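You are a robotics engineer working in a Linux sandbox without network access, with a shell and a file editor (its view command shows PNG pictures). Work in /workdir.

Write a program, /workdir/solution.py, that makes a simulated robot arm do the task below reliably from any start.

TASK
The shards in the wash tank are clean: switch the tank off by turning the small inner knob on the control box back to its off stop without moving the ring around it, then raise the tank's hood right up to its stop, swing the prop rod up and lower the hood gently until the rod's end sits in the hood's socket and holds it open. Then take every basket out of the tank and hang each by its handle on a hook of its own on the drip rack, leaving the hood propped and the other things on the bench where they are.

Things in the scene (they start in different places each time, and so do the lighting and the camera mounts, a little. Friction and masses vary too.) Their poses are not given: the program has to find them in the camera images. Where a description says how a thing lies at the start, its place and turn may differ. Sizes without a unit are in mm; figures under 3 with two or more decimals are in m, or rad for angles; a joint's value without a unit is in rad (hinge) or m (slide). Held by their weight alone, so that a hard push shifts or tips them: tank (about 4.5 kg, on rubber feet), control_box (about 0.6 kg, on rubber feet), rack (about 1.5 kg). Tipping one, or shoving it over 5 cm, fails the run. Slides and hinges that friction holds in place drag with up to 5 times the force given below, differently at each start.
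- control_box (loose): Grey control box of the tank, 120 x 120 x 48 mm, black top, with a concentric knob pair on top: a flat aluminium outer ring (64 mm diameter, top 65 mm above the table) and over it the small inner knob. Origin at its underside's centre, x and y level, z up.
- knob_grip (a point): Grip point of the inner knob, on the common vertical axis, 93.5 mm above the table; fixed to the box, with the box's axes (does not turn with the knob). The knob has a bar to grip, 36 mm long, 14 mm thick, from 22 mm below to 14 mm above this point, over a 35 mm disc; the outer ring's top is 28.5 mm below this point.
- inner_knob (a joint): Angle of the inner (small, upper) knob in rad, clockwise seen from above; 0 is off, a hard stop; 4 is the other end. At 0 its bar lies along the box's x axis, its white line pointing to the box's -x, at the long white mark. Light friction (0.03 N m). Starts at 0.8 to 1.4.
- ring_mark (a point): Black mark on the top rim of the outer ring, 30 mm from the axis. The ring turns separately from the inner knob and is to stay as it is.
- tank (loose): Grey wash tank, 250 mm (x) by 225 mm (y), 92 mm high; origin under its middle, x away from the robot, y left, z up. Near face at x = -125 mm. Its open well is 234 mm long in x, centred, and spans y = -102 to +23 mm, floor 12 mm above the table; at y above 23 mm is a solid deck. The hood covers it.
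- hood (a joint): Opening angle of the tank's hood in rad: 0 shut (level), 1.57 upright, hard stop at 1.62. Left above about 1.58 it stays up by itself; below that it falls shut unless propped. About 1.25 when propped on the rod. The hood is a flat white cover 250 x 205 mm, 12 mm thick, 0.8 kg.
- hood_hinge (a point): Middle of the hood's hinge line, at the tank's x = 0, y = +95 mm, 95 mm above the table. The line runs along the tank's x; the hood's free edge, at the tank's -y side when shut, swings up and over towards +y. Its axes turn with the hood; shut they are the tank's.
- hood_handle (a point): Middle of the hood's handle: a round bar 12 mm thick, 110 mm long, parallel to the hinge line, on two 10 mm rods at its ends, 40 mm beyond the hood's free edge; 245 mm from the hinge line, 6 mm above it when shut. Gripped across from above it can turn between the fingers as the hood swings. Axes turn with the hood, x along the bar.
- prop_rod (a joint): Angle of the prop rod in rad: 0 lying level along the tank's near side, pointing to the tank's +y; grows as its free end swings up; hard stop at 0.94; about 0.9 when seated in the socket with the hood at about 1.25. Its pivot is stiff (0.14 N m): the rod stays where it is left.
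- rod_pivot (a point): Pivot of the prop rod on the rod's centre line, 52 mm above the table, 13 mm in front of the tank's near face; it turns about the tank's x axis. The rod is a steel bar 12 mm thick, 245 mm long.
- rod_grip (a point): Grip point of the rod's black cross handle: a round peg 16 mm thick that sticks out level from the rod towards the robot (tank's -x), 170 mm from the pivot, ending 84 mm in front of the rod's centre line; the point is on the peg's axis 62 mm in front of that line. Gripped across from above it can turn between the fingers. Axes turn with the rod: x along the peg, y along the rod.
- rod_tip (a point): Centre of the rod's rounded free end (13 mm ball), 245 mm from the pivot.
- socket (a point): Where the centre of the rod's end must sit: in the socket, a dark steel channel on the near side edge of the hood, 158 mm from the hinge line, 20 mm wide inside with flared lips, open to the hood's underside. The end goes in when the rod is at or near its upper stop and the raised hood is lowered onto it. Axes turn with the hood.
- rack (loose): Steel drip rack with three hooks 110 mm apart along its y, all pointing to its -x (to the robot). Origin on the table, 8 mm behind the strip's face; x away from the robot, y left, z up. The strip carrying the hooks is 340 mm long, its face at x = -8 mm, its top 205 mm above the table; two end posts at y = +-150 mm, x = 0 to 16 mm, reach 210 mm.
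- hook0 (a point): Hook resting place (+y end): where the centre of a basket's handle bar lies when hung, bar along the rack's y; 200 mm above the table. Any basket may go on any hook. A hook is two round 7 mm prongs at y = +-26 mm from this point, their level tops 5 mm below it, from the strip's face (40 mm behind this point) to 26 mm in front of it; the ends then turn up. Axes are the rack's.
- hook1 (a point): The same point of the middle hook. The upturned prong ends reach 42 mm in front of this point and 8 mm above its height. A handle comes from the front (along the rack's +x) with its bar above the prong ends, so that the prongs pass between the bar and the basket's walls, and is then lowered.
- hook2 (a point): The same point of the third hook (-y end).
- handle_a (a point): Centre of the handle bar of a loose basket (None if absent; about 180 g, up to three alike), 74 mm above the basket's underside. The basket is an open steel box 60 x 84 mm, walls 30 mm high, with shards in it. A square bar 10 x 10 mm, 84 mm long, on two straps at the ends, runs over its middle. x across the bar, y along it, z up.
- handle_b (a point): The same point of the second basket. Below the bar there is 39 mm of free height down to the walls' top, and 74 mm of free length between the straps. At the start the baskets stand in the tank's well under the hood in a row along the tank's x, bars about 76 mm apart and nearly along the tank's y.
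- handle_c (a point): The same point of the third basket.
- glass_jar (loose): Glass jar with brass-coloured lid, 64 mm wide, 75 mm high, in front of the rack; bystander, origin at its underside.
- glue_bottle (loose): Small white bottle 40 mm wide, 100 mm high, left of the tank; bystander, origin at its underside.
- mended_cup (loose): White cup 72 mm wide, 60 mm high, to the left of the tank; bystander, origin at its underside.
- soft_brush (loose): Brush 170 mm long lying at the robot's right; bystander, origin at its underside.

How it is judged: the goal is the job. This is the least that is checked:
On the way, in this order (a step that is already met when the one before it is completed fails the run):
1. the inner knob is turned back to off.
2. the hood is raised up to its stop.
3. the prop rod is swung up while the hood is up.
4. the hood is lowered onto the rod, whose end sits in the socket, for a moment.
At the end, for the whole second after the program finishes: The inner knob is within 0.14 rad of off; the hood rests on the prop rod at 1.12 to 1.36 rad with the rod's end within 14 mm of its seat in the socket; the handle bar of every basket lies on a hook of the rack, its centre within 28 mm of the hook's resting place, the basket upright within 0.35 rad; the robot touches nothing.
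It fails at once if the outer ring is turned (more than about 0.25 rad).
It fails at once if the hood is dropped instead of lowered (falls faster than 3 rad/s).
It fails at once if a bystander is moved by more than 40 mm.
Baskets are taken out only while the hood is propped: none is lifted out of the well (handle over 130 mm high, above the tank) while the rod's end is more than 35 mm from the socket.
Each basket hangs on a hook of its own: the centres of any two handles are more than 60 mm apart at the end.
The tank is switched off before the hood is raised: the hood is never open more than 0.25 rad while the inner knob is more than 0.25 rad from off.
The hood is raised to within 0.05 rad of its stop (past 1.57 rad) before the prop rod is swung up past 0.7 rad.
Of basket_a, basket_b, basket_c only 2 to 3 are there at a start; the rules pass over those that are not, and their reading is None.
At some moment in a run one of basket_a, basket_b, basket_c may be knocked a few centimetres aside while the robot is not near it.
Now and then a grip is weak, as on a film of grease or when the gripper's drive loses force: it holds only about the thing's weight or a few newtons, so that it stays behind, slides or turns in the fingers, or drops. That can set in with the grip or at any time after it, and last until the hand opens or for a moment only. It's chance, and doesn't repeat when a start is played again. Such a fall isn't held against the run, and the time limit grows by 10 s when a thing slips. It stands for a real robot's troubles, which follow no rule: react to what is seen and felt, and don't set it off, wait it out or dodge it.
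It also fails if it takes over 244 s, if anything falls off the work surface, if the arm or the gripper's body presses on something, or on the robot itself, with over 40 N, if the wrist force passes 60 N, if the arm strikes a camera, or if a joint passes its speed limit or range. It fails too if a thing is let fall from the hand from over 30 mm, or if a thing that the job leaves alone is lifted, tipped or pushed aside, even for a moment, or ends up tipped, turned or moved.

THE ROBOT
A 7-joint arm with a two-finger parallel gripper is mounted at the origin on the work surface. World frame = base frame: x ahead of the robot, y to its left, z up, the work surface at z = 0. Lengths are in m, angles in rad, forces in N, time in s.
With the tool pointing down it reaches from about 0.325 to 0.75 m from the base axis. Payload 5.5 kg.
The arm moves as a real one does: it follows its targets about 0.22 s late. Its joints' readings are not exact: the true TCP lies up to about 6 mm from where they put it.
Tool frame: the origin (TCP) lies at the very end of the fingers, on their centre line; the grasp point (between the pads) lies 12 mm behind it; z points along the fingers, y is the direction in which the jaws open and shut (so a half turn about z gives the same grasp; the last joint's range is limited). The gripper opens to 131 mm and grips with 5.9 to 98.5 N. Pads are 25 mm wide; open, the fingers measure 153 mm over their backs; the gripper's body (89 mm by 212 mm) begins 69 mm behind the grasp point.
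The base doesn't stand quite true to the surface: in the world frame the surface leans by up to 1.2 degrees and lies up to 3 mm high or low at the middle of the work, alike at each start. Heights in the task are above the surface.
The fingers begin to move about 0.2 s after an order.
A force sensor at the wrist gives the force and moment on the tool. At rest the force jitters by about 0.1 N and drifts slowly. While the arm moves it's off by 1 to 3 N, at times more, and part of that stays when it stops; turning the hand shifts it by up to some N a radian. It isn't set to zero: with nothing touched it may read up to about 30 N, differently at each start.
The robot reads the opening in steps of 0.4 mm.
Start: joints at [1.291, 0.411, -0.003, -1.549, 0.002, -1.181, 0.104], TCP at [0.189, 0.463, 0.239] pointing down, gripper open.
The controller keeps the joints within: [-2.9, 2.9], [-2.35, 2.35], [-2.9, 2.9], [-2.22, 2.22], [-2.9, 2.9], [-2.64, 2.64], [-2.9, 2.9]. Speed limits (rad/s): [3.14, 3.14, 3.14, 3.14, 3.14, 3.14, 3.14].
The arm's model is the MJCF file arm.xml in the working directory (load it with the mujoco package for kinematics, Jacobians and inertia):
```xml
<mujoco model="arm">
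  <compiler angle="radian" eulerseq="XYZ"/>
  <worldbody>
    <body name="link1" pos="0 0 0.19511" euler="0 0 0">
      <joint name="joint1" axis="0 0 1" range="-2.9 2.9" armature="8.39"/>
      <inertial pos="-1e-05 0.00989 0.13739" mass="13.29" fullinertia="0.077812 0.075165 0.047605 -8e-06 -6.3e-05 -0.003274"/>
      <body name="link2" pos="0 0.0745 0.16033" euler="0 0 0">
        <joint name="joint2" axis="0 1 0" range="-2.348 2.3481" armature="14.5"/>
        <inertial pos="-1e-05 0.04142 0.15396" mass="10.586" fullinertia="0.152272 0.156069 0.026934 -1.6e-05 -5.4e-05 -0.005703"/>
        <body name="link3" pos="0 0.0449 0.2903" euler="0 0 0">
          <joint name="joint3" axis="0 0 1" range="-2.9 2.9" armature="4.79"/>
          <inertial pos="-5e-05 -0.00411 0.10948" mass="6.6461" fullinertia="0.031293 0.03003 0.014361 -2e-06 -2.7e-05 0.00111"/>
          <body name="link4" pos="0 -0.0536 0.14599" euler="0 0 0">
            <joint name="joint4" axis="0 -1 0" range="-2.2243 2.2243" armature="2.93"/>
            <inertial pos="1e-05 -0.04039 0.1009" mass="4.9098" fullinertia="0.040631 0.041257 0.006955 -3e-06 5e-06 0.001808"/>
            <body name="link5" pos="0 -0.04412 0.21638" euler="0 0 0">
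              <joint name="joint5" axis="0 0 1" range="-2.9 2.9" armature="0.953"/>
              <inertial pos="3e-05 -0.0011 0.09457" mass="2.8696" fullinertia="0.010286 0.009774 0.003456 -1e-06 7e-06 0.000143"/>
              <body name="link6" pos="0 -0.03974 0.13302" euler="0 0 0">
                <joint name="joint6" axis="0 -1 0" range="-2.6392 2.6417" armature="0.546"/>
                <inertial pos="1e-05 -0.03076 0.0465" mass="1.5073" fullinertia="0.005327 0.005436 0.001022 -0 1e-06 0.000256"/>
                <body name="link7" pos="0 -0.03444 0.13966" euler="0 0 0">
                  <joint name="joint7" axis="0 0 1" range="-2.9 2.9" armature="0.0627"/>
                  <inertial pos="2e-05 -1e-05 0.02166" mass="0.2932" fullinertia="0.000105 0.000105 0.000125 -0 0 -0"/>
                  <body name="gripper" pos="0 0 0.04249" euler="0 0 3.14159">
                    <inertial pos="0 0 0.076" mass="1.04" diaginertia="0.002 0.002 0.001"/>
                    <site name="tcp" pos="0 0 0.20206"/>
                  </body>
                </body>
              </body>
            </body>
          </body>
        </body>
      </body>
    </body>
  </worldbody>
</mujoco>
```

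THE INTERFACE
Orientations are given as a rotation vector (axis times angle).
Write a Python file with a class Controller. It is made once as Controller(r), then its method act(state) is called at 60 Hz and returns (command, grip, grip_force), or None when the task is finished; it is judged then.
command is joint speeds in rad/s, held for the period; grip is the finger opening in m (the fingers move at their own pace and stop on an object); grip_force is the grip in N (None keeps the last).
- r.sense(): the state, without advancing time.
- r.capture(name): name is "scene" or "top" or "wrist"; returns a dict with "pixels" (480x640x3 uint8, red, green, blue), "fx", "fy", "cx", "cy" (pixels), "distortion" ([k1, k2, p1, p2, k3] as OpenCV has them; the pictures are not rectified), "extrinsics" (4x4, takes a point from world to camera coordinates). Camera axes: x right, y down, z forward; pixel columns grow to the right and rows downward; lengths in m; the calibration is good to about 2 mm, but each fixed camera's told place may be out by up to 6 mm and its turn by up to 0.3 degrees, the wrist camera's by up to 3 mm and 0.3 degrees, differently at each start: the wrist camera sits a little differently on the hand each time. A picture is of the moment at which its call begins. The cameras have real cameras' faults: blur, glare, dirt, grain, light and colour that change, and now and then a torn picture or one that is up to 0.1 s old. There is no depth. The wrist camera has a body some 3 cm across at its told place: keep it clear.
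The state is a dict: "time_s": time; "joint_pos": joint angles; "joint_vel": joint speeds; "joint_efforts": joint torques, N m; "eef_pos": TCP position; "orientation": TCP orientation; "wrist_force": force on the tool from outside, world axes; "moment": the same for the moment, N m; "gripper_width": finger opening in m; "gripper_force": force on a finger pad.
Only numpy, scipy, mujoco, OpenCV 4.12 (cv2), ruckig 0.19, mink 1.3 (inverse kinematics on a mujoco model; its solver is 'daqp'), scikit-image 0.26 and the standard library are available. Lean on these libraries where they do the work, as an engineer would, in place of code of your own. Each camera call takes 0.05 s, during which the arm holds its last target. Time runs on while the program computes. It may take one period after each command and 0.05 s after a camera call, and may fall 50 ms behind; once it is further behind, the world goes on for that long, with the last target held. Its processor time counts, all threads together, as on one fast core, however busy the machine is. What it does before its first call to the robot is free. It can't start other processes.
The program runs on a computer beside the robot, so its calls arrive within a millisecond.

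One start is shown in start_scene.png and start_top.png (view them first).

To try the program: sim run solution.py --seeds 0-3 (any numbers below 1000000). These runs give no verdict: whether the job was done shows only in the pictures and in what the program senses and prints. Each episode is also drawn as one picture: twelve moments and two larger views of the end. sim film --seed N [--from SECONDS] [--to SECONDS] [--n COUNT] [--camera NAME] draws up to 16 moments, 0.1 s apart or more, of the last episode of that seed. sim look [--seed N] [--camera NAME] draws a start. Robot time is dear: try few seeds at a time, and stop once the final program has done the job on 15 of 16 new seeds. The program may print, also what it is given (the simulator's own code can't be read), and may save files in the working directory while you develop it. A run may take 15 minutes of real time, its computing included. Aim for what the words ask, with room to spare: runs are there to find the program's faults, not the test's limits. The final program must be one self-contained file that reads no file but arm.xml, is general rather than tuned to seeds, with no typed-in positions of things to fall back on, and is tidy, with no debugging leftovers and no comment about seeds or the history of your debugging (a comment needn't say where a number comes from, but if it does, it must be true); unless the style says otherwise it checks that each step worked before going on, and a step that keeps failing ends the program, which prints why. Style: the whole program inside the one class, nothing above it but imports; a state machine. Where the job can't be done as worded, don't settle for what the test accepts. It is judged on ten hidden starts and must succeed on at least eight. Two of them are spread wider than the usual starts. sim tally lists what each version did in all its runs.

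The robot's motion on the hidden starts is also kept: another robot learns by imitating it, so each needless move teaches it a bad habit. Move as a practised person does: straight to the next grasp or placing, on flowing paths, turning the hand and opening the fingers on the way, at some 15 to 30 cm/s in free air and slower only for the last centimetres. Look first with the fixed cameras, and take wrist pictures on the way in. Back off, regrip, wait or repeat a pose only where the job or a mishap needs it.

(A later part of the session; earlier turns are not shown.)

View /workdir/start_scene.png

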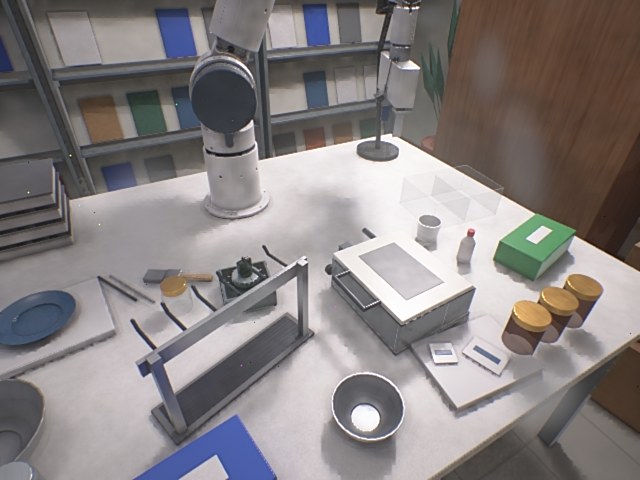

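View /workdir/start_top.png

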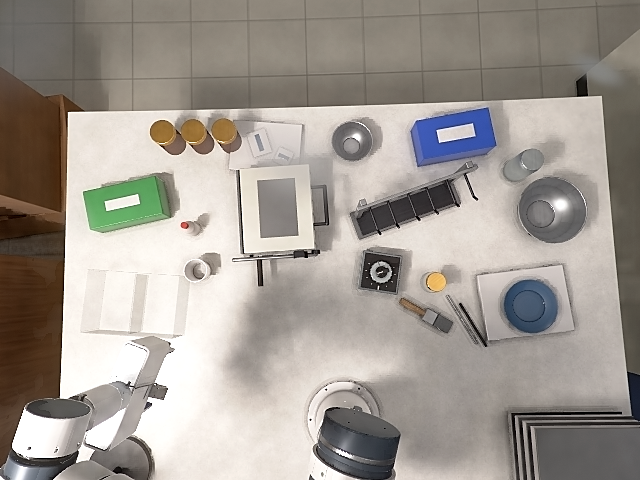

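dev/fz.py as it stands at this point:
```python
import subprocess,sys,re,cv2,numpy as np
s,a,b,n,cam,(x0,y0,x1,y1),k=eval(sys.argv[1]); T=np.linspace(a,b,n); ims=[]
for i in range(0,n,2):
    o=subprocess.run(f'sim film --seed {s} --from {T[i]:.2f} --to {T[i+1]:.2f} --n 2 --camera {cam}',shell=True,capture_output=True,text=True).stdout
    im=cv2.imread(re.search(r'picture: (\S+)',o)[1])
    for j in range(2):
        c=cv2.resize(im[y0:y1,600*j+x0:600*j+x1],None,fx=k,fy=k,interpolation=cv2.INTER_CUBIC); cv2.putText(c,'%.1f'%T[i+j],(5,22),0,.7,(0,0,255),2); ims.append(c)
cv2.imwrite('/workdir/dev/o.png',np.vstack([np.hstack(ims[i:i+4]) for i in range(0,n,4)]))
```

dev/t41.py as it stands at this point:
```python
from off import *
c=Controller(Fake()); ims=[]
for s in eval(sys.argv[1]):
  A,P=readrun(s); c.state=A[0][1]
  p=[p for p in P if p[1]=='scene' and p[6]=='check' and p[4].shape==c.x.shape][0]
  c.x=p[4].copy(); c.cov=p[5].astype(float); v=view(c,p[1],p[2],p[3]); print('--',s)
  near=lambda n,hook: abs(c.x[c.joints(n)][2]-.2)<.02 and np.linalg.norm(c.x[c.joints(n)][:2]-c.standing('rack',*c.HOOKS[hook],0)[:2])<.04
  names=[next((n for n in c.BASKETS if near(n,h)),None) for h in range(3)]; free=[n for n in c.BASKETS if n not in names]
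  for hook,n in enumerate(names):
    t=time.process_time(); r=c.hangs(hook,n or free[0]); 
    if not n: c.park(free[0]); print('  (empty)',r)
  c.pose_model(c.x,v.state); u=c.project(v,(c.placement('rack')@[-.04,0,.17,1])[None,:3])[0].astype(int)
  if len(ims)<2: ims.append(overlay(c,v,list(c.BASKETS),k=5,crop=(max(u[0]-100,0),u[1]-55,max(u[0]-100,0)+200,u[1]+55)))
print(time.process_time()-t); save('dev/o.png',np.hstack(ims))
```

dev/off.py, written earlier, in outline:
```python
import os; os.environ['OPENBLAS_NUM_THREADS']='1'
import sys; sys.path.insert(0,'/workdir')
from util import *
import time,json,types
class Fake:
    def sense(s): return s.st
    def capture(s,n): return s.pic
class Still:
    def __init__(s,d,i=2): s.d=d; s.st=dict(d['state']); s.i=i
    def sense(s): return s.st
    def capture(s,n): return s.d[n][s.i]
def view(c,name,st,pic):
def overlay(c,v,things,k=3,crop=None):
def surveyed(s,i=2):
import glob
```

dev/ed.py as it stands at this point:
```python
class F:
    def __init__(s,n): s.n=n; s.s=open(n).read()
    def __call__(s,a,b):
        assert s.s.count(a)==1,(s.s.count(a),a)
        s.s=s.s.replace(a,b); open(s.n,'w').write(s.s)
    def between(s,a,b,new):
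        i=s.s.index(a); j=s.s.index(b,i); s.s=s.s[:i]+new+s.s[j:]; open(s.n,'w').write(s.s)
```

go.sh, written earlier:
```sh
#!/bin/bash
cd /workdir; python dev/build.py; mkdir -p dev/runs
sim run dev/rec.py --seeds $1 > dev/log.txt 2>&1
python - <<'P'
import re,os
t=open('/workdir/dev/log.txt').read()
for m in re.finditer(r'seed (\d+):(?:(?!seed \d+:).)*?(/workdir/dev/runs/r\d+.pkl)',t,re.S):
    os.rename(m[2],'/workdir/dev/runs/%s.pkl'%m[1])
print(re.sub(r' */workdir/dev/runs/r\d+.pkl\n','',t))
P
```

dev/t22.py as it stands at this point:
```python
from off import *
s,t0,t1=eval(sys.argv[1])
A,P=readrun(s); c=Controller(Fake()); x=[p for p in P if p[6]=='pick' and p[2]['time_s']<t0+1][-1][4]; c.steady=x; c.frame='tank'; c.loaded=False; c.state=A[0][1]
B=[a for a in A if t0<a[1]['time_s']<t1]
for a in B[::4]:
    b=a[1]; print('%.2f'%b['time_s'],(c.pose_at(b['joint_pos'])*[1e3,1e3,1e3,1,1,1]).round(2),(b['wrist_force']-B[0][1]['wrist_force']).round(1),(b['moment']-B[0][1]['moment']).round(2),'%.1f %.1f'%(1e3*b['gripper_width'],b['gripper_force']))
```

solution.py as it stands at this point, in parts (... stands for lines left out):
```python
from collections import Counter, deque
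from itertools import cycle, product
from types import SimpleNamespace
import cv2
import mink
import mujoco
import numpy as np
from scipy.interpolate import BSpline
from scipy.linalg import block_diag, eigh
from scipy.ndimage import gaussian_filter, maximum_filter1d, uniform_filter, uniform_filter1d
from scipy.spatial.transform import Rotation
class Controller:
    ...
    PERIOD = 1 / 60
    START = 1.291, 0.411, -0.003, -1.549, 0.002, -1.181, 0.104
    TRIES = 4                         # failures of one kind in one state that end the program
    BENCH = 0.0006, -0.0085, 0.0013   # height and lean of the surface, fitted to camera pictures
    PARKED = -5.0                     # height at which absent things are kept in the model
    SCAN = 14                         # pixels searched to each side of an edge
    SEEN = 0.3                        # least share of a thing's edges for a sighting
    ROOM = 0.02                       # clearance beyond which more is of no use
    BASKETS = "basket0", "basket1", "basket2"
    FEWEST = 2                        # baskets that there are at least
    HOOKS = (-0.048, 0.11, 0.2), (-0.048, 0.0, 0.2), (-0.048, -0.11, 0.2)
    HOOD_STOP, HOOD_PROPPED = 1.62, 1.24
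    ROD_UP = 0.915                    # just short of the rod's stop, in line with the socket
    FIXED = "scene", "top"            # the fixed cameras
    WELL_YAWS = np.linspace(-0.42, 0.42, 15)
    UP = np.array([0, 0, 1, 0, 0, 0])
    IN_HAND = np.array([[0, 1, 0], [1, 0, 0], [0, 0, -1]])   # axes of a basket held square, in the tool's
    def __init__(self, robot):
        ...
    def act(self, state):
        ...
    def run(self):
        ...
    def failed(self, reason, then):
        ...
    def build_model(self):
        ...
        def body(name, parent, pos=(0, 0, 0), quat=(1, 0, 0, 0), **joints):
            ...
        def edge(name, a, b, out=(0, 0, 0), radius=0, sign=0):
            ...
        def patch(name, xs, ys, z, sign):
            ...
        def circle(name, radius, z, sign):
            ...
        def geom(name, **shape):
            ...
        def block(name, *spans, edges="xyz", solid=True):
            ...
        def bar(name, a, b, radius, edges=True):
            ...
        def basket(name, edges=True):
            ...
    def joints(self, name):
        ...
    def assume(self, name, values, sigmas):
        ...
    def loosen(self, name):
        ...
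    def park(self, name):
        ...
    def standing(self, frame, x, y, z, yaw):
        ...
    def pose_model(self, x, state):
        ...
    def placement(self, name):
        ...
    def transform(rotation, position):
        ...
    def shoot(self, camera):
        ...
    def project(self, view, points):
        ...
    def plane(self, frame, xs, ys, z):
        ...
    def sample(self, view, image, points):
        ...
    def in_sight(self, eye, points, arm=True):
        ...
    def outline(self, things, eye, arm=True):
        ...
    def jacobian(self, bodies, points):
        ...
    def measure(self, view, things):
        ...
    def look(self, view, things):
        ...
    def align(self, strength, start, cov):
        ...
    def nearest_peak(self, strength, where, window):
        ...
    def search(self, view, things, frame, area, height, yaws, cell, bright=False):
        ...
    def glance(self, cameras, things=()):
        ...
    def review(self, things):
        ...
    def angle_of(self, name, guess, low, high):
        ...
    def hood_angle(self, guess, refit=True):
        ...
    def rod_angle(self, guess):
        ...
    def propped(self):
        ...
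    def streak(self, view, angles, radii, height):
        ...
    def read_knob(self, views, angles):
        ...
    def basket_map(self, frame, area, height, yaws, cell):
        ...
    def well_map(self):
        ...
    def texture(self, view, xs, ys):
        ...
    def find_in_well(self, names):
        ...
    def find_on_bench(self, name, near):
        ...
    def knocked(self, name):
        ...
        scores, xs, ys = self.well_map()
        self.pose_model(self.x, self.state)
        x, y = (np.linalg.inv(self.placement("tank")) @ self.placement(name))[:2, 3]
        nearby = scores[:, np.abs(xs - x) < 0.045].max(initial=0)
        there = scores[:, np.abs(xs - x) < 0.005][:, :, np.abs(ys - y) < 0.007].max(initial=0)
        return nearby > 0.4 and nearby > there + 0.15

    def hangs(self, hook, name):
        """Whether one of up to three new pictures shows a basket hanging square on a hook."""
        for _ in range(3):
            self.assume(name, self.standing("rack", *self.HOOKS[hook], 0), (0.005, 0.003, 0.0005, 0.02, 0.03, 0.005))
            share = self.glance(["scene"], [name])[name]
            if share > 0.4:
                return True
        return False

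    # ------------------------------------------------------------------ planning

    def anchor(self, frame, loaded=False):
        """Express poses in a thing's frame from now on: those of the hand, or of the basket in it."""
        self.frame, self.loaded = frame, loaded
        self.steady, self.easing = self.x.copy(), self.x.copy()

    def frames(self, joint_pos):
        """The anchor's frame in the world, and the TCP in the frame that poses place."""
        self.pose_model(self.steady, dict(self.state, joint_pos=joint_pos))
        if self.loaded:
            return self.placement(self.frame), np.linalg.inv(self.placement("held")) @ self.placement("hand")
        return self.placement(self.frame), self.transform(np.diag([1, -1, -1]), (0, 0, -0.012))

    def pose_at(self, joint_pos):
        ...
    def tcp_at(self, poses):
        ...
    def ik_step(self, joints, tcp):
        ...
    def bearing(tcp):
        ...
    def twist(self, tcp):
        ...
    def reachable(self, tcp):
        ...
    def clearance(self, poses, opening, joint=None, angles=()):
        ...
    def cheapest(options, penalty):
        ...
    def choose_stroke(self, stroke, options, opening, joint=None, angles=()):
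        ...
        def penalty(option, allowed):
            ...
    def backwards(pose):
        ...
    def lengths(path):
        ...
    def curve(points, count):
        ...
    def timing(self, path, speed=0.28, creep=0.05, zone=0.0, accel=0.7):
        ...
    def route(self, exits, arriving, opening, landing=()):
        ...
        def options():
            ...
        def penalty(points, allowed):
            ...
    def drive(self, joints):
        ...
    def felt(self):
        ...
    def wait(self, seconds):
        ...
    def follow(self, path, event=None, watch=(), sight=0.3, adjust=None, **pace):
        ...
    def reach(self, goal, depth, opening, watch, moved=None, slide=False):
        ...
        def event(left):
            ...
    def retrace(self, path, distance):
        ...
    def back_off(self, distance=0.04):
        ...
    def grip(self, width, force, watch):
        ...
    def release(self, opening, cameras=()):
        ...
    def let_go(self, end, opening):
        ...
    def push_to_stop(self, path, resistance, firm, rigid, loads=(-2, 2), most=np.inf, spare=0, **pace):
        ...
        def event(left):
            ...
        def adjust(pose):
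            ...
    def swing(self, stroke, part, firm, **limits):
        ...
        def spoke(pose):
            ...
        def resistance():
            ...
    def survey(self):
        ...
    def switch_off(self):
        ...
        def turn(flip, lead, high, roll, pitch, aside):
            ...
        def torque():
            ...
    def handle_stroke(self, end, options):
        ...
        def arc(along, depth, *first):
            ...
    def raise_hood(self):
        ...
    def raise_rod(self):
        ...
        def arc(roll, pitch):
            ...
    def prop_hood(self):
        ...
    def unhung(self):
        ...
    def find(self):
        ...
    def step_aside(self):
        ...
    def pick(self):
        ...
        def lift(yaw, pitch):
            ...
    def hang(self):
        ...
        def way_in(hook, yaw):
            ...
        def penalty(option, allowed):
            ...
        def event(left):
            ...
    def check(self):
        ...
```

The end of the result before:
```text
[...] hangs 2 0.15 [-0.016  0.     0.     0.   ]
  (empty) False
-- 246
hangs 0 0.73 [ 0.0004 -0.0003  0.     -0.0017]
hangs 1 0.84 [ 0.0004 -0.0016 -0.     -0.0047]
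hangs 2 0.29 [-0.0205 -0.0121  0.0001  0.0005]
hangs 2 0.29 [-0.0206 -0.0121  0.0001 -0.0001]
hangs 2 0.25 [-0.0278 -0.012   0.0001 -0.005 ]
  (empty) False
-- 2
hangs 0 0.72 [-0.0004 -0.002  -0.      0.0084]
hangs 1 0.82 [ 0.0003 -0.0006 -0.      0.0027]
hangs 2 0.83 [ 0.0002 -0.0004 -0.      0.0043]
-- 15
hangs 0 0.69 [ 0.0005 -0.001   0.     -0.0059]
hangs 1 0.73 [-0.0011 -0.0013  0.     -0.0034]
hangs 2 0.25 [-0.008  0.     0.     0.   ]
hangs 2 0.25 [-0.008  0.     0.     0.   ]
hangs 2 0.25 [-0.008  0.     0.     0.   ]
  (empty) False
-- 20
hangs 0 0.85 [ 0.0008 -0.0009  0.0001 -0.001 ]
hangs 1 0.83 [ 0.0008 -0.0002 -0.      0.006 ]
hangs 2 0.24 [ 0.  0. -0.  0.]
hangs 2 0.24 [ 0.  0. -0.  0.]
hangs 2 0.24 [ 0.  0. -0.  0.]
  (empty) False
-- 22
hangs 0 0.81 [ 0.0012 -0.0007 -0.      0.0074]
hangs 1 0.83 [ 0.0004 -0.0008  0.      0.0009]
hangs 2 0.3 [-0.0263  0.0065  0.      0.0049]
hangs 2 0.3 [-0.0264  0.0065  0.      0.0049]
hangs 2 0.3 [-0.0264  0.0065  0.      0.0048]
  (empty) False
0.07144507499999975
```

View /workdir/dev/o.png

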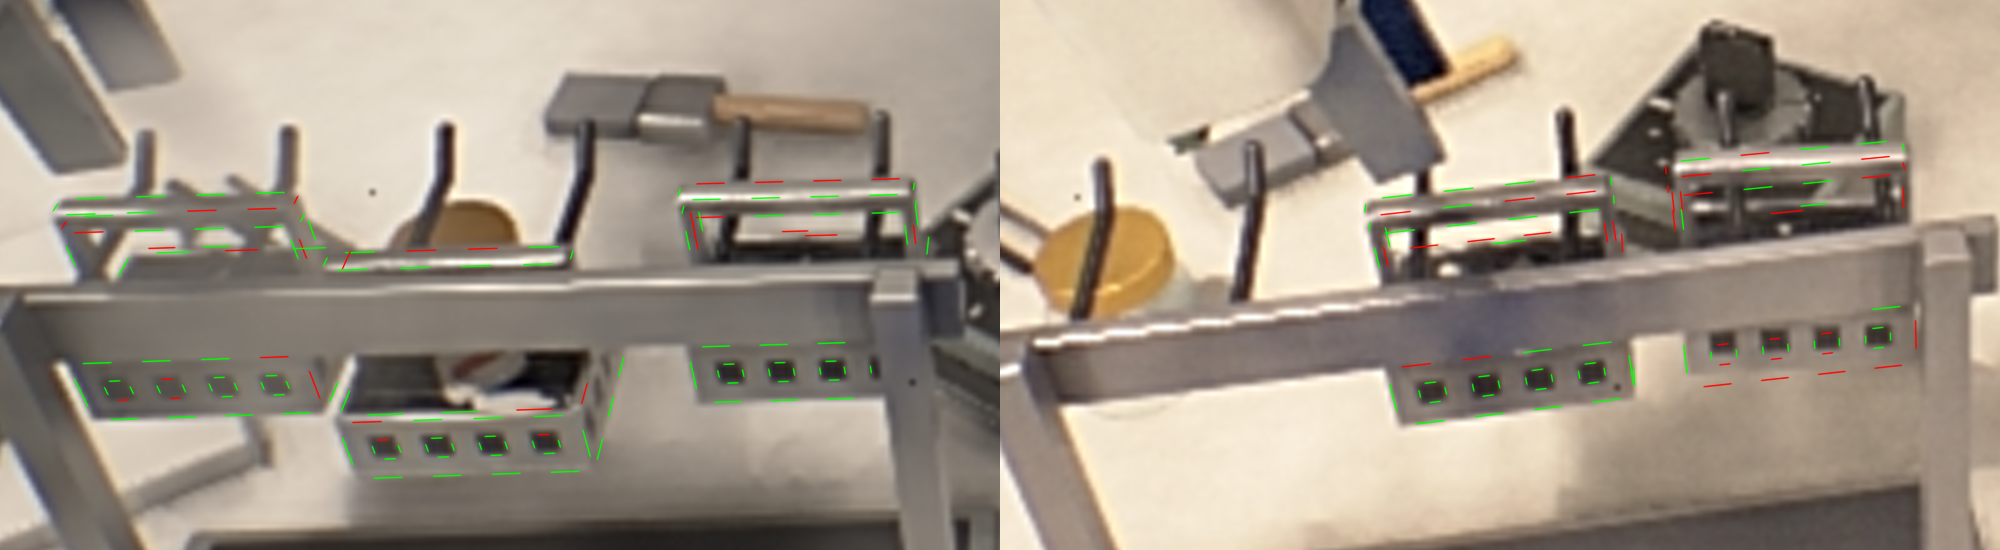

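```bash
cd /workdir; python dev/fz.py "311,30.8,39.6,12,'scene',(110,200,310,330),2.4"; sed -i 's/(0.004, 0.004, 0.0005, 0.04, 0.06, 0.005))/(0.004, 0.004, 0.0005, 0.04, 0.1, 0.005))/' dev/src.py; cp dev/o.png dev/o2.png; cd dev; python t41.py "[315,311,309,100,209,246,22]" | uniq -w 12
```

View /workdir/dev/o2.png

```text
-- 315
hangs 0 0.7 [ 0.0001 -0.0007  0.     -0.001 ]
hangs 1 0.66 [ 0.0321 -0.0061  0.0001  0.005 ]
hangs 2 0.73 [-0.0005 -0.001   0.      0.0056]
-- 311
hangs 0 0.43 [ 0.0009 -0.0076 -0.     -0.0156]
hangs 1 0.77 [-0.0001 -0.0005  0.     -0.0036]
hangs 2 0.23 [-0.016  0.     0.     0.   ]
  (empty) False
-- 309
hangs 0 0.69 [-0.     -0.0024 -0.     -0.0036]
hangs 1 0.92 [ 0.0003 -0.0001 -0.     -0.0096]
hangs 2 0.24 [-0.0269  0.0092  0.0001  0.0092]
hangs 2 0.27 [-0.0274  0.0093  0.0001  0.0079]
  (empty) False
-- 100
hangs 0 0.72 [ 0.0013 -0.0007 -0.      0.002 ]
hangs 1 0.77 [-0.0001 -0.0022  0.     -0.0051]
hangs 2 0.32 [-0.0273  0.0119  0.0001  0.0039]
  (empty) False
-- 209
hangs 0 0.73 [ 0.0024 -0.0009 -0.     -0.0044]
hangs 1 0.62 [-0.0018 -0.0016  0.0001  0.0021]
hangs 2 0.18 [-0.016  0.    -0.     0.   ]
  (empty) False
-- 246
hangs 0 0.73 [ 0.0009 -0.0004 -0.     -0.0029]
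hangs 1 0.86 [ 0.0004 -0.0014 -0.     -0.0071]
hangs 2 0.25 [-0.0266 -0.0119  0.0001 -0.0008]
hangs 2 0.3 [-0.0266 -0.0119  0.0001 -0.0009]
hangs 2 0.32 [-0.02   -0.0119  0.0001 -0.0003]
  (empty) False
-- 22
hangs 0 0.81 [ 0.001  -0.0007 -0.      0.0071]
hangs 1 0.79 [-0.0001 -0.0008  0.      0.0019]
hangs 2 0.3 [-0.0263  0.0066  0.      0.0047]
  (empty) False
0.08042865199999993
```

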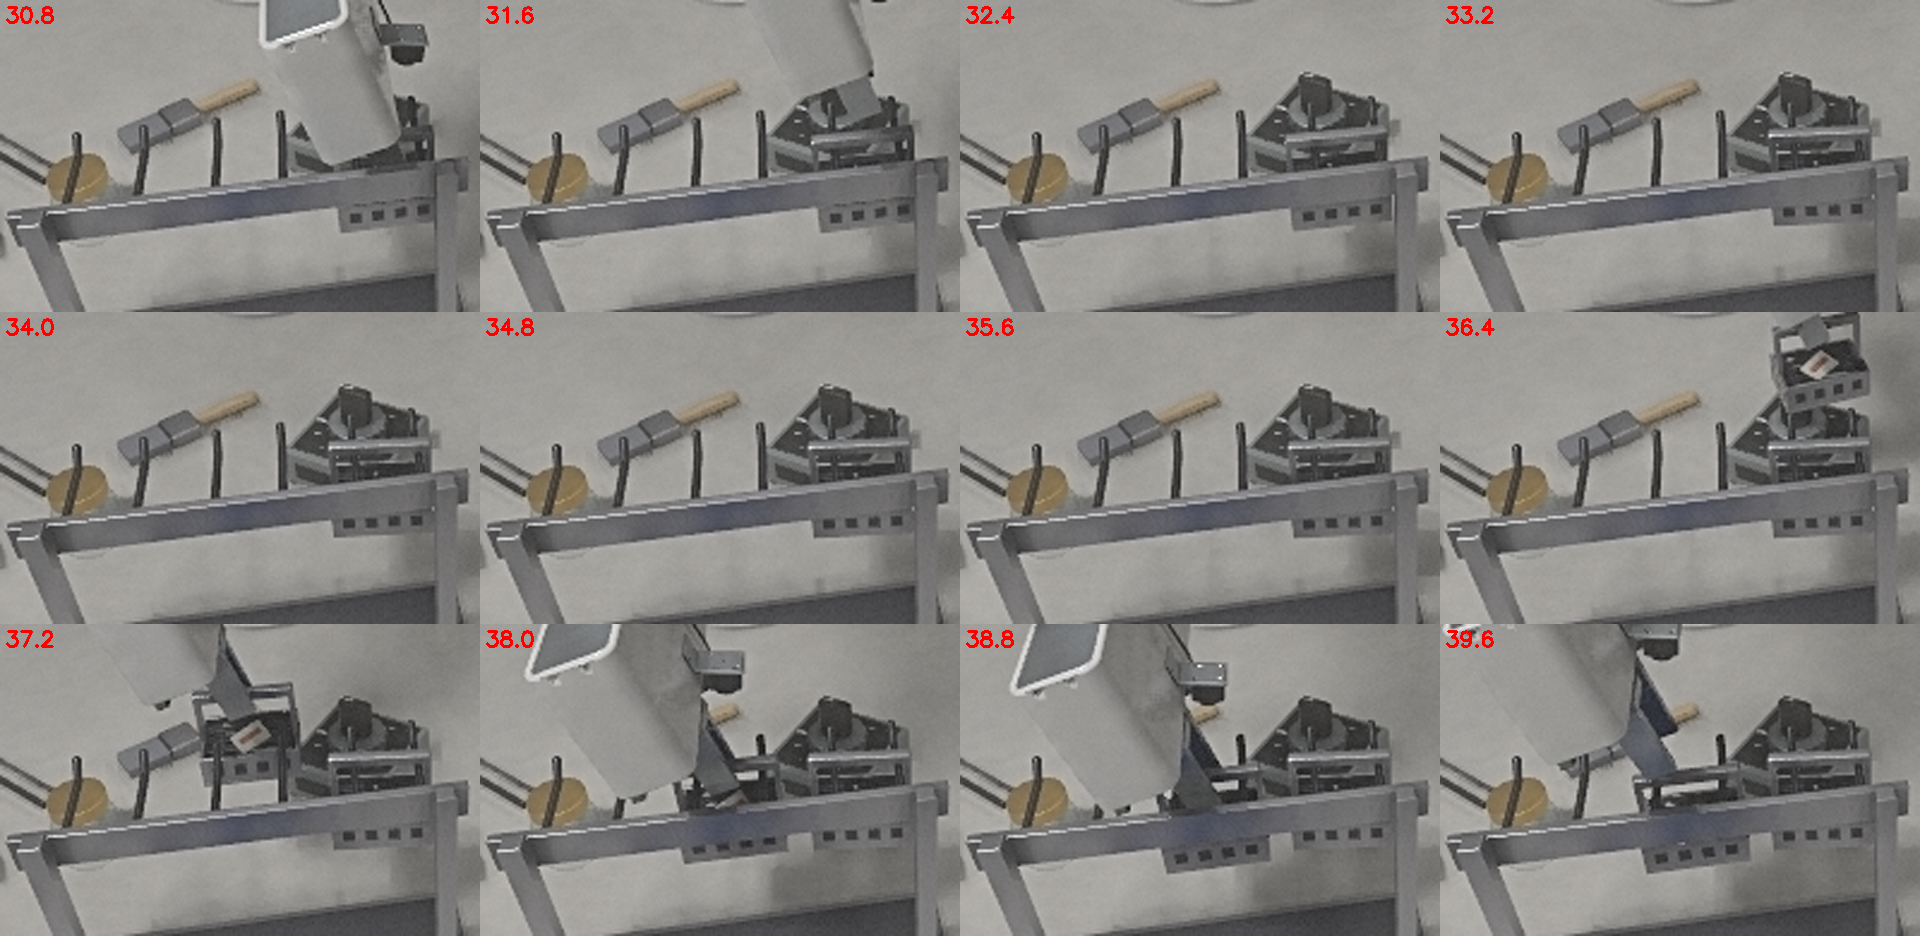

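```bash
cd /workdir/dev && cat > t42.py <<'E'
from off import *
from itertools import product
c=Controller(Fake()); s,hook=311,0
A,P=readrun(s); c.state=A[0][1]
p=[p for p in P if p[1]=='scene' and p[6]=='check'][0]
c.x=p[4].copy(); c.cov=p[5].astype(float); v=view(c,p[1],p[2],p[3]); c.views=[v]; x,cov=c.x.copy(),c.cov.copy(); R=[]
for dx,dy,dz,yaw in product(np.arange(-.016,.009,.004),(-.008,-.004),(0,.003),(-.1,0,.1)):
    c.x,c.cov=x.copy(),cov.copy(); n='basket0'
    c.assume(n,c.standing('rack',*np.add(c.HOOKS[hook],(dx,dy,dz)),yaw),(.002,.002,.002,.04,.03,.03))
    c.review([n]); sh=c.review([n])[n]; R.append((sh,(c.place_of(n,'rack')-(*c.HOOKS[hook],0)),c.x[c.joints(n)][4:]))
for r in sorted(R,key=lambda r:-r[0])[:8]: print(round(r[0],2),r[1],r[2])
E
python t42.py
```

```text
0.75 [-0.002  -0.0052  0.0011 -0.0205] [ 0.0017 -0.0369]
0.72 [-0.0034 -0.0055 -0.0005 -0.0967] [0.0082 0.0077]
0.72 [-0.0022 -0.0047  0.0009  0.0134] [ 0.0183 -0.0552]
0.71 [-0.0034 -0.0046 -0.0008 -0.0918] [ 0.0134 -0.0093]
0.69 [ 0.0002 -0.0048  0.0023 -0.0205] [ 0.006  -0.0433]
0.69 [-0.0032 -0.0046 -0.0006 -0.0321] [ 0.0044 -0.0392]
0.69 [-0.001  -0.0047  0.0011 -0.0322] [ 0.017  -0.0385]
0.68 [-0.0056 -0.0047 -0.0019 -0.1034] [-0.0128  0.0028]
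```

```bash
cd /workdir/dev && python - <<'E'
from ed import F
f=F('src.py')
f.between('    def hangs(self','    # ------------------------------------------------------------------ planning','''    def hangs(self, hook, name):
        """Whether one of up to three new pictures shows a basket on a hook, in place or knocked along it."""
        for _ in range(3):
            self.glance(["scene"])
            before, fits = (self.x, self.cov), []
            for shift, yaw in product((0, -0.008, 0.008, -0.016, 0.016, -0.024, 0.024, 0.032), (0, -0.13, 0.13)):
                self.x, self.cov = map(np.copy, before)
                self.assume(name, self.standing("rack", *np.add(self.HOOKS[hook], (shift, 0, 0)), yaw),
                            (0.004, 0.004, 0.0005, 0.04, 0.06, 0.005))
                fits.append((self.review([name])[name] - 3 * abs(shift), self.x, self.cov))
                if fits[0][0] > 0.65:
                    break
            share, self.x, self.cov = max(fits, key=lambda fit: fit[0])
            print("hangs", hook, round(share, 2), self.place_of(name, "rack") - (*self.HOOKS[hook], 0))  # DEBUG
            if share > 0.45:
                return True
        return False

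''')
E
python t41.py "[315,311,309,104,100,101,102,103,209,246,2,15,20,22]" | uniq -w 12
```

```text
-- 315
hangs 0 0.72 [ 0.0005 -0.0007 -0.     -0.0014]
hangs 1 0.66 [ 0.0321 -0.0061  0.      0.0045]
hangs 2 0.73 [-0.0005 -0.001   0.      0.0057]
-- 311
hangs 0 0.69 [-0.0022 -0.0046  0.     -0.1147]
hangs 1 0.77 [-0.     -0.0005  0.     -0.0035]
hangs 2 0.22 [-0.016  0.     0.     0.13 ]
  (empty) False
-- 309
hangs 0 0.69 [-0.     -0.0023 -0.     -0.0047]
hangs 1 0.9 [ 0.0003 -0.0001 -0.     -0.008 ]
hangs 2 0.29 [-0.0277  0.0107  0.0001 -0.128 ]
  (empty) False
-- 104
hangs 0 0.83 [-0.0004 -0.0006 -0.      0.0001]
hangs 1 0.18 [0. 0. 0. 0.]
  (empty) False
hangs 2 0.18 [-0.016  0.     0.     0.13 ]
  (empty) False
-- 100
hangs 0 0.77 [ 0.0011 -0.0008 -0.      0.0034]
hangs 1 0.79 [-0.0001 -0.0019  0.     -0.0053]
hangs 2 0.34 [-0.0275  0.0121  0.0001  0.0057]
hangs 2 0.32 [-0.0274  0.012   0.0001  0.0058]
  (empty) False
-- 101
hangs 0 0.73 [ 0.0006 -0.0018 -0.     -0.0018]
hangs 1 0.78 [-0.0008 -0.0003 -0.     -0.0086]
hangs 2 0.85 [ 0.0001 -0.0003  0.     -0.0034]
-- 102
hangs 0 0.7 [-0.0006 -0.0009 -0.      0.0016]
hangs 1 0.78 [-0.0018 -0.0007  0.     -0.0022]
hangs 2 0.25 [ 0.016 -0.    -0.     0.   ]
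  (empty) False
-- 103
hangs 0 0.74 [-0.0002  0.0003  0.     -0.0001]
hangs 1 0.78 [-0.0009 -0.0018  0.      0.007 ]
hangs 2 0.86 [-0.001  -0.0011  0.     -0.0049]
-- 209
hangs 0 0.69 [ 0.0004 -0.0011  0.      0.0009]
hangs 1 0.64 [-0.0017 -0.0016  0.0001  0.002 ]
hangs 2 0.17 [-0.024 -0.     0.    -0.13 ]
  (empty) False
-- 246
hangs 0 0.73 [ 0.0004 -0.0003  0.     -0.0017]
hangs 1 0.84 [ 0.0004 -0.0016 -0.     -0.0047]
hangs 2 0.29 [-0.0205 -0.0121  0.0001  0.0005]
hangs 2 0.28 [-0.0224 -0.0106  0.0001  0.1304]
  (empty) False
-- 2
hangs 0 0.72 [-0.0004 -0.002  -0.      0.0084]
hangs 1 0.82 [ 0.0003 -0.0006 -0.      0.0027]
hangs 2 0.83 [ 0.0002 -0.0004 -0.      0.0043]
-- 15
hangs 0 0.69 [ 0.0005 -0.001   0.     -0.0059]
hangs 1 0.73 [-0.0011 -0.0013  0.     -0.0034]
hangs 2 0.3 [ 0.0125 -0.0092 -0.      0.1305]
  (empty) False
-- 20
hangs 0 0.84 [ 0.0003 -0.0005 -0.     -0.0035]
hangs 1 0.83 [ 0.0008 -0.0002 -0.      0.006 ]
hangs 2 0.24 [-0. -0.  0.  0.]
  (empty) False
-- 22
hangs 0 0.81 [ 0.0012 -0.0007 -0.      0.0074]
hangs 1 0.83 [ 0.0004 -0.0008  0.      0.0009]
hangs 2 0.3 [-0.0263  0.0065  0.      0.0049]
  (empty) False
0.2026293960000003
```

```bash
cd /workdir/dev && ./go.sh 315 | tail -22; echo '{}' > fault.txt; cd ..; python dev/fz.py "315,57.8,63.3,12,'scene',(20,130,280,350),1.85"
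```

View /workdir/dev/o.png

```text
    hangs 0 0.72 [ 0.    -0.001  0.    -0.01 ]
    hangs 1 0.68 [ 0.032 -0.006  0.     0.003]
    58.1 s, check: a basket has been knocked along its hook
    [-0.027 -0.006  0.2    0.003  0.     0.   ]
    [57.9 set back] [61.2 check] next 0.11
    hangs 0 0.79 [-0.001 -0.001  0.    -0.006]
    hangs 1 0.75 [ 0.031 -0.005  0.     0.003]
    62.2 s, check: a basket has been knocked along its hook
    [-0.025 -0.005  0.2    0.003  0.     0.   ]
    [62.0 set back] [64.3 check] next 0.12
    hangs 0 0.81 [-0.001 -0.001  0.    -0.005]
    hangs 1 0.68 [ 0.03  -0.006  0.     0.002]
    65.3 s, check: a basket has been knocked along its hook
    [-0.026 -0.006  0.2    0.002  0.     0.   ]
    [65.1 set back] [67.4 check] next 0.13
    hangs 0 0.81 [-0.001 -0.001  0.    -0.006]
    hangs 1 0.68 [ 0.029 -0.006  0.     0.004]
    68.4 s, check: a basket has been knocked along its hook
    [68.2 give up] Stopped: the job is not done.
seed 315 drawn, picture: /workdir/pics/film_124_315.png
1 run
```

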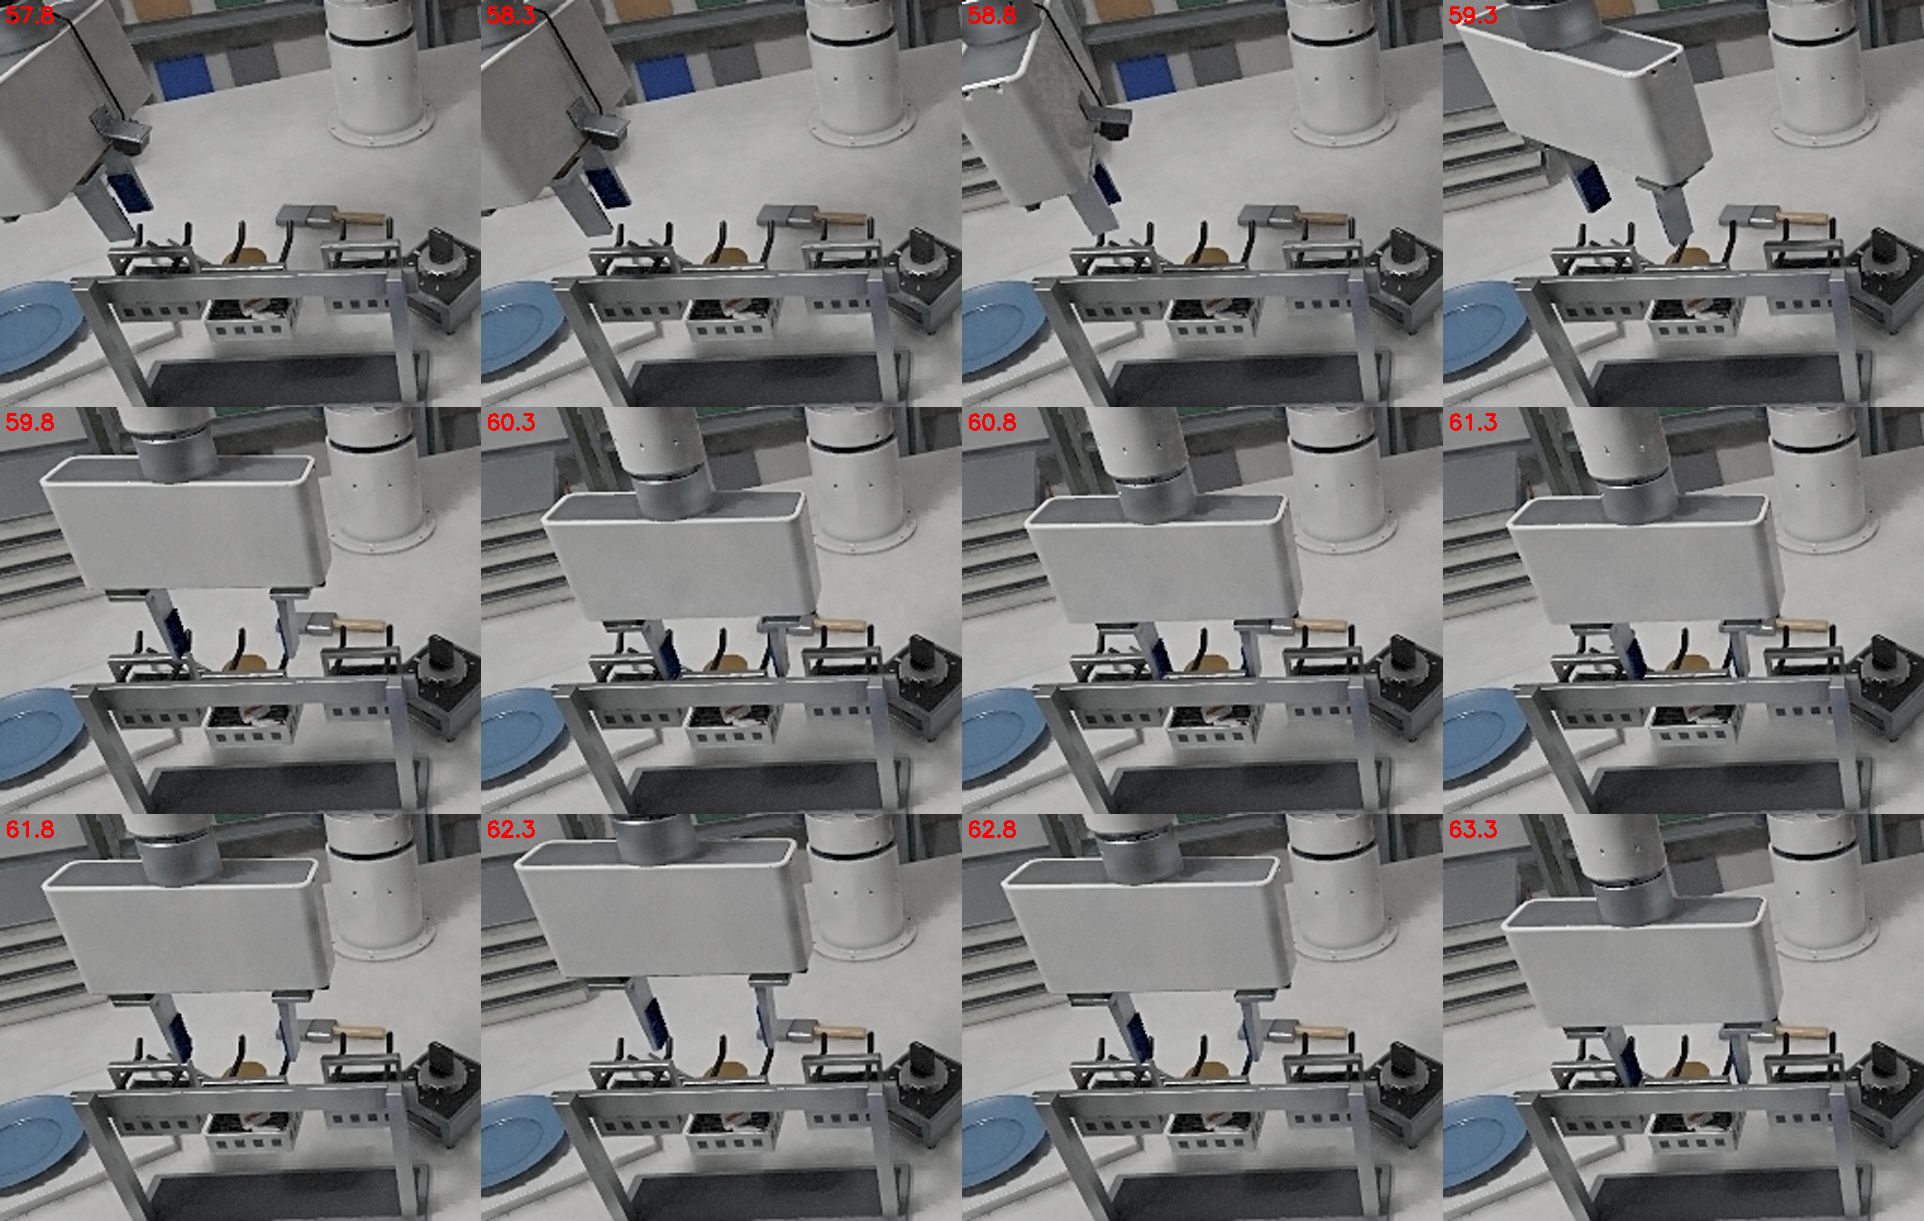

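```bash
cd /workdir/dev && sed -e "s/c.frame='tank'/c.frame='rack'/" -e "s/p\[6\]=='pick'/p[6]=='set back'/" t22.py > t43.py && python t43.py "315,60.0,61.4"
```

```text
60.02 [-26.2   -7.31 221.3   -0.    -0.    -0.  ] [0. 0. 0.] [0. 0. 0.] 104.2 0.0
60.08 [-26.54  -6.92 216.15  -0.    -0.    -0.  ] [-0.8  0.8 -0.3] [0.   0.01 0.01] 104.2 0.0
60.15 [-26.68  -6.64 211.77   0.    -0.    -0.  ] [-0.8  0.4  0.3] [ 0.01 -0.    0.02] 104.2 0.0
60.22 [-26.71  -6.43 207.93   0.    -0.    -0.  ] [-0.6  0.5  0.6] [0.01 0.   0.01] 104.2 0.0
60.28 [-26.98  -6.21 204.47   0.    -0.     0.  ] [-0.7 -0.2 -0.5] [ 0.01 -0.    0.02] 104.2 0.0
60.35 [-27.18  -6.11 202.2    0.    -0.     0.  ] [ 0.1  0.6 -0.3] [-0.   -0.    0.02] 104.2 0.0
60.47 [-27.01  -6.06 200.79   0.    -0.     0.  ] [-0.3  0.1  0.2] [ 0.01 -0.    0.  ] 96.1 0.0
60.53 [-26.93  -6.03 200.51   0.    -0.     0.  ] [-0.6  0.5  1.1] [ 0.04 -0.01  0.02] 83.9 9.8
60.60 [-26.93  -5.99 200.5    0.    -0.     0.  ] [-1.   0.4  1.6] [0.08 0.07 0.01] 83.9 10.0
60.67 [-26.86  -6.11 200.46   0.    -0.    -0.  ] [-0.6  0.7  3. ] [0.15 0.02 0.04] 83.9 10.0
60.73 [-26.81  -6.12 200.37   0.    -0.    -0.  ] [-0.1  1.1  7.6] [ 0.29 -0.11  0.02] 83.9 10.0
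60.80 [-26.88  -6.1  200.02   0.    -0.    -0.  ] [ 1.1  0.4 19.5] [ 0.19 -0.48  0.03] 83.9 10.0
60.87 [-28.83  -6.09 198.31   0.    -0.    -0.  ] [ 2.  -2.6 16.9] [-0.48 -0.87  0.01] 83.9 10.0
60.93 [-30.23  -5.96 198.23   0.    -0.     0.  ] [-2.3  2.  19. ] [ 0.27  0.35 -0.01] 83.9 10.0
61.00 [-30.17  -5.94 198.25   0.    -0.     0.  ] [-2.4  0.8  8.7] [0.17 0.32 0.  ] 83.9 10.0
61.07 [-29.44  -5.72 198.38   0.    -0.     0.  ] [-0.8  0.4  3.3] [ 0.04  0.12 -0.  ] 83.9 10.0
61.13 [-28.84  -5.68 198.42   0.    -0.     0.  ] [-1.1  0.3  3.1] [0.05 0.15 0.01] 83.9 10.0
61.20 [-28.37  -5.58 198.43   0.    -0.     0.  ] [-0.2  0.3  0.8] [-0.   -0.    0.02] 86.6 0.0
61.27 [-27.97  -5.54 198.54   0.    -0.     0.  ] [-0.6  0.   0.2] [ 0.01 -0.01  0.01] 96.1 0.0
61.33 [-27.65  -5.57 199.03   0.    -0.     0.  ] [-0.5 -0.2  0.1] [ 0.01 -0.02  0.01] 98.8 0.0
```

```bash
cd /workdir/dev && python - <<'E'
from ed import F
f=F('src.py')
f('''"""Slide a basket back to its hook's resting place, by its bar's ends: the strip may be right behind it."""''','''"""Lift a basket back to its hook's resting place by its bar's ends, as the strip may be right behind it."""''')
f('''        places = np.linspace(self.place_of(self.basket, "rack"), (*self.HOOKS[hook], 0), 21)

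        def slide(flip, forward, pitch):
            return np.c_[places + (-forward, 0, 0, flip), np.tile((0, pitch), (21, 1))]
''','''        start, rest, up = self.place_of(self.basket, "rack"), np.r_[self.HOOKS[hook], 0], self.UP[:4]
        places = self.curve([start, start + 0.012 * up, rest + 0.012 * up, rest - 0.005 * up], 41)

        def hop(flip, forward, pitch):
            return np.c_[places + (-forward, 0, 0, flip), np.tile((0, pitch), (41, 1))]
''')
f("self.choose_stroke(slide, options, 0.104)","self.choose_stroke(hop, options, 0.104)")
f('''        if (yield from self.grip(0.084, 10, watch)):
            yield from self.follow(stroke, lambda left: np.linalg.norm(self.felt()) > 12 and "bump", creep=0.04)
            yield from self.wait(0.15)
''','''        if (yield from self.grip(0.084, 20, watch)):
            yield from self.follow(stroke, lambda left: np.linalg.norm(self.felt()) > (5 if left < 0.01 else 20)
                                   and "stop", creep=0.015, zone=0.008)
''')
E
echo "{'delay':7}" > fault.txt; ./go.sh 315 | tail -14; echo '{}' > fault.txt; python t43.py "315,60.3,63.4"
```

```text
    next 0.12
    [59.5 check] next 0.12
    hangs 0 0.66 [-0.    -0.     0.    -0.014]
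    hangs 1 0.73 [ 0.031 -0.006  0.    -0.002]
    60.7 s, check: a basket has been knocked along its hook
    [-0.025 -0.006  0.2   -0.002  0.     0.   ]
    [60.5 set back] [64.7 check] next 0.12
    hangs 0 0.72 [-0.001 -0.     0.    -0.01 ]
    hangs 1 0.75 [-0.001 -0.     0.     0.006]
    hangs 2 0.78 [-0.002 -0.002  0.     0.008]
    [65.5 done] The job is done.
seed 315 drawn, picture: /workdir/pics/film_125_315.png
1 run

60.31 [ -46.88 -119.72  245.53   -1.57    0.      0.16] [0. 0. 0.] [0. 0. 0.] 36.0 0.0
60.38 [ -47.06 -120.9   251.32   -1.57    0.      0.16] [ 0.1  1.2 -0.2] [0.   0.01 0.  ] 36.0 0.0
60.44 [ -47.35 -122.01  255.18   -1.57    0.      0.16] [-0.5  0.6 -0.5] [-0.    0.03 -0.  ] 36.0 0.0
60.81 [ -47.86 -123.11  260.15   -1.57    0.      0.16] [-0.5  0.3 -0.6] [ 0.    0.01 -0.03] 36.0 0.0
60.88 [ -47.88 -123.26  260.38   -1.57    0.      0.16] [-0.8  0.2 -0.4] [-0.01  0.01 -0.01] 36.0 0.0
60.94 [ -47.9  -123.37  260.55   -1.57    0.      0.16] [-0.3  0.6 -0.6] [0.01 0.01 0.  ] 36.0 0.0
61.01 [ -48.04 -123.61  260.82   -1.57    0.      0.16] [-0.5  0.1 -0.5] [ 0.02  0.01 -0.  ] 36.0 0.0
61.08 [ -48.31 -124.43  261.76   -1.55    0.      0.15] [-0.2 -0.3 -0.2] [-0.06  0.06 -0.01] 36.0 0.0
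61.14 [ -47.95 -123.46  263.33   -1.52    0.      0.15] [ 0.2 -0.3 -0.5] [-0.07  0.08  0.01] 36.0 0.0
61.26 [ -45.9  -116.71  266.27   -1.43    0.01    0.14] [-0.4 -0.   0.3] [-0.02  0.02 -0.01] 36.0 0.0
61.33 [ -44.91 -111.6   266.23   -1.36    0.01    0.13] [ 0.5 -1.2 -0.5] [-0.03  0.   -0.02] 36.0 0.0
61.39 [ -43.8  -105.51  266.11   -1.28    0.01    0.12] [-2.6  0.1 -0.5] [-0.04 -0.01 -0.01] 36.0 0.0
61.46 [-42.19 -97.96 266.13  -1.19   0.01   0.11] [-2.5 -0.1 -1. ] [ 0.   -0.05 -0.03] 44.0 0.0
61.58 [-39.15 -84.85 266.87  -1.02   0.01   0.09] [-1.1  0.5 -0.2] [ 0.02 -0.07 -0.04] 68.9 0.0
61.64 [-37.33 -77.54 267.49  -0.93   0.01   0.09] [-1.1 -0.5 -0.4] [ 0.05 -0.12 -0.05] 84.6 0.0
61.71 [-35.95 -70.72 266.28  -0.83   0.01   0.08] [-2.4 -1.6 -1.6] [ 0.01 -0.09 -0.05] 98.4 0.0
61.83 [-33.92 -56.83 263.64  -0.65   0.     0.06] [-0.9 -0.  -0.4] [ 0.07 -0.12 -0.06] 103.4 0.0
61.89 [-32.28 -49.48 263.96  -0.56   0.     0.05] [-0.6 -0.4 -1.5] [ 0.11 -0.13 -0.09] 103.8 0.0
61.96 [-30.7  -42.89 263.66  -0.46   0.     0.04] [ 0.2 -0.5 -1.9] [ 0.06 -0.11 -0.07] 103.8 0.0
62.02 [-29.2  -35.68 262.47  -0.36   0.     0.03] [-1.4 -2.4 -2.4] [ 0.08 -0.12 -0.07] 104.2 0.0
62.14 [-26.68 -23.15 258.7   -0.2    0.     0.02] [-1.4 -1.6  0.9] [ 0.13 -0.14 -0.08] 104.2 0.0
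62.21 [-25.63 -17.65 255.04  -0.13   0.     0.01] [-0.5 -2.   1.1] [ 0.17 -0.12 -0.08] 104.2 0.0
62.27 [-24.69 -13.57 250.19  -0.08   0.     0.  ] [ 0.4 -1.7  1.4] [ 0.16 -0.14 -0.09] 104.2 0.0
62.34 [-24.32 -11.21 243.89  -0.05   0.     0.  ] [-0.2 -1.1  0.2] [ 0.15 -0.14 -0.1 ] 104.2 0.0
62.46 [-23.65  -9.73 235.27  -0.02   0.    -0.01] [-0.2 -0.6 -0.2] [ 0.12 -0.09 -0.09] 104.2 0.0
62.52 [-23.51  -9.09 230.25  -0.01   0.    -0.01] [-0.4 -1.5 -0.6] [ 0.12 -0.11 -0.1 ] 104.2 0.0
62.59 [-23.95  -8.45 224.39  -0.01   0.    -0.01] [ 0.1 -1.2 -0.9] [ 0.12 -0.1  -0.1 ] 104.2 0.0
62.66 [-24.4   -7.97 218.78  -0.01   0.    -0.  ] [-0.1 -1.4  0.3] [ 0.12 -0.1  -0.1 ] 104.2 0.0
62.73 [-24.68  -7.67 213.94  -0.01   0.    -0.  ] [-0.4 -0.9 -0. ] [ 0.11 -0.11 -0.1 ] 104.2 0.0
62.79 [-24.74  -7.34 209.79  -0.     0.    -0.  ] [-0.2 -0.3 -0.4] [ 0.11 -0.12 -0.1 ] 104.2 0.0
62.86 [-24.87  -7.14 206.07  -0.     0.    -0.  ] [-0.3 -1.4 -0.8] [ 0.12 -0.11 -0.1 ] 104.2 0.0
62.92 [-25.12  -6.96 203.1   -0.     0.     0.  ] [-0.6 -0.6 -1.1] [ 0.11 -0.11 -0.09] 104.2 0.0
63.04 [-25.11  -6.94 200.88  -0.     0.     0.  ] [-0.5 -1.4 -0.9] [ 0.12 -0.11 -0.1 ] 101.5 0.0
63.11 [-24.96  -7.08 200.54  -0.     0.     0.  ] [-0.3 -1.4 -0.3] [ 0.1  -0.11 -0.1 ] 89.6 0.0
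63.17 [-24.9   -7.11 200.46  -0.     0.    -0.  ] [-0.8 -1.   1.2] [ 0.2  -0.08 -0.1 ] 83.9 20.0
63.24 [-24.92  -7.1  200.41  -0.     0.    -0.  ] [-1.1 -0.8  2.6] [ 0.21  0.01 -0.09] 83.9 20.0
63.31 [-24.9   -7.09 200.41  -0.     0.    -0.  ] [-0.9 -1.1  2.8] [ 0.22  0.   -0.08] 83.9 20.0
63.38 [-24.92  -7.11 200.41  -0.     0.    -0.  ] [-0.8 -0.7  2.3] [ 0.21 -0.01 -0.09] 83.9 20.0
```

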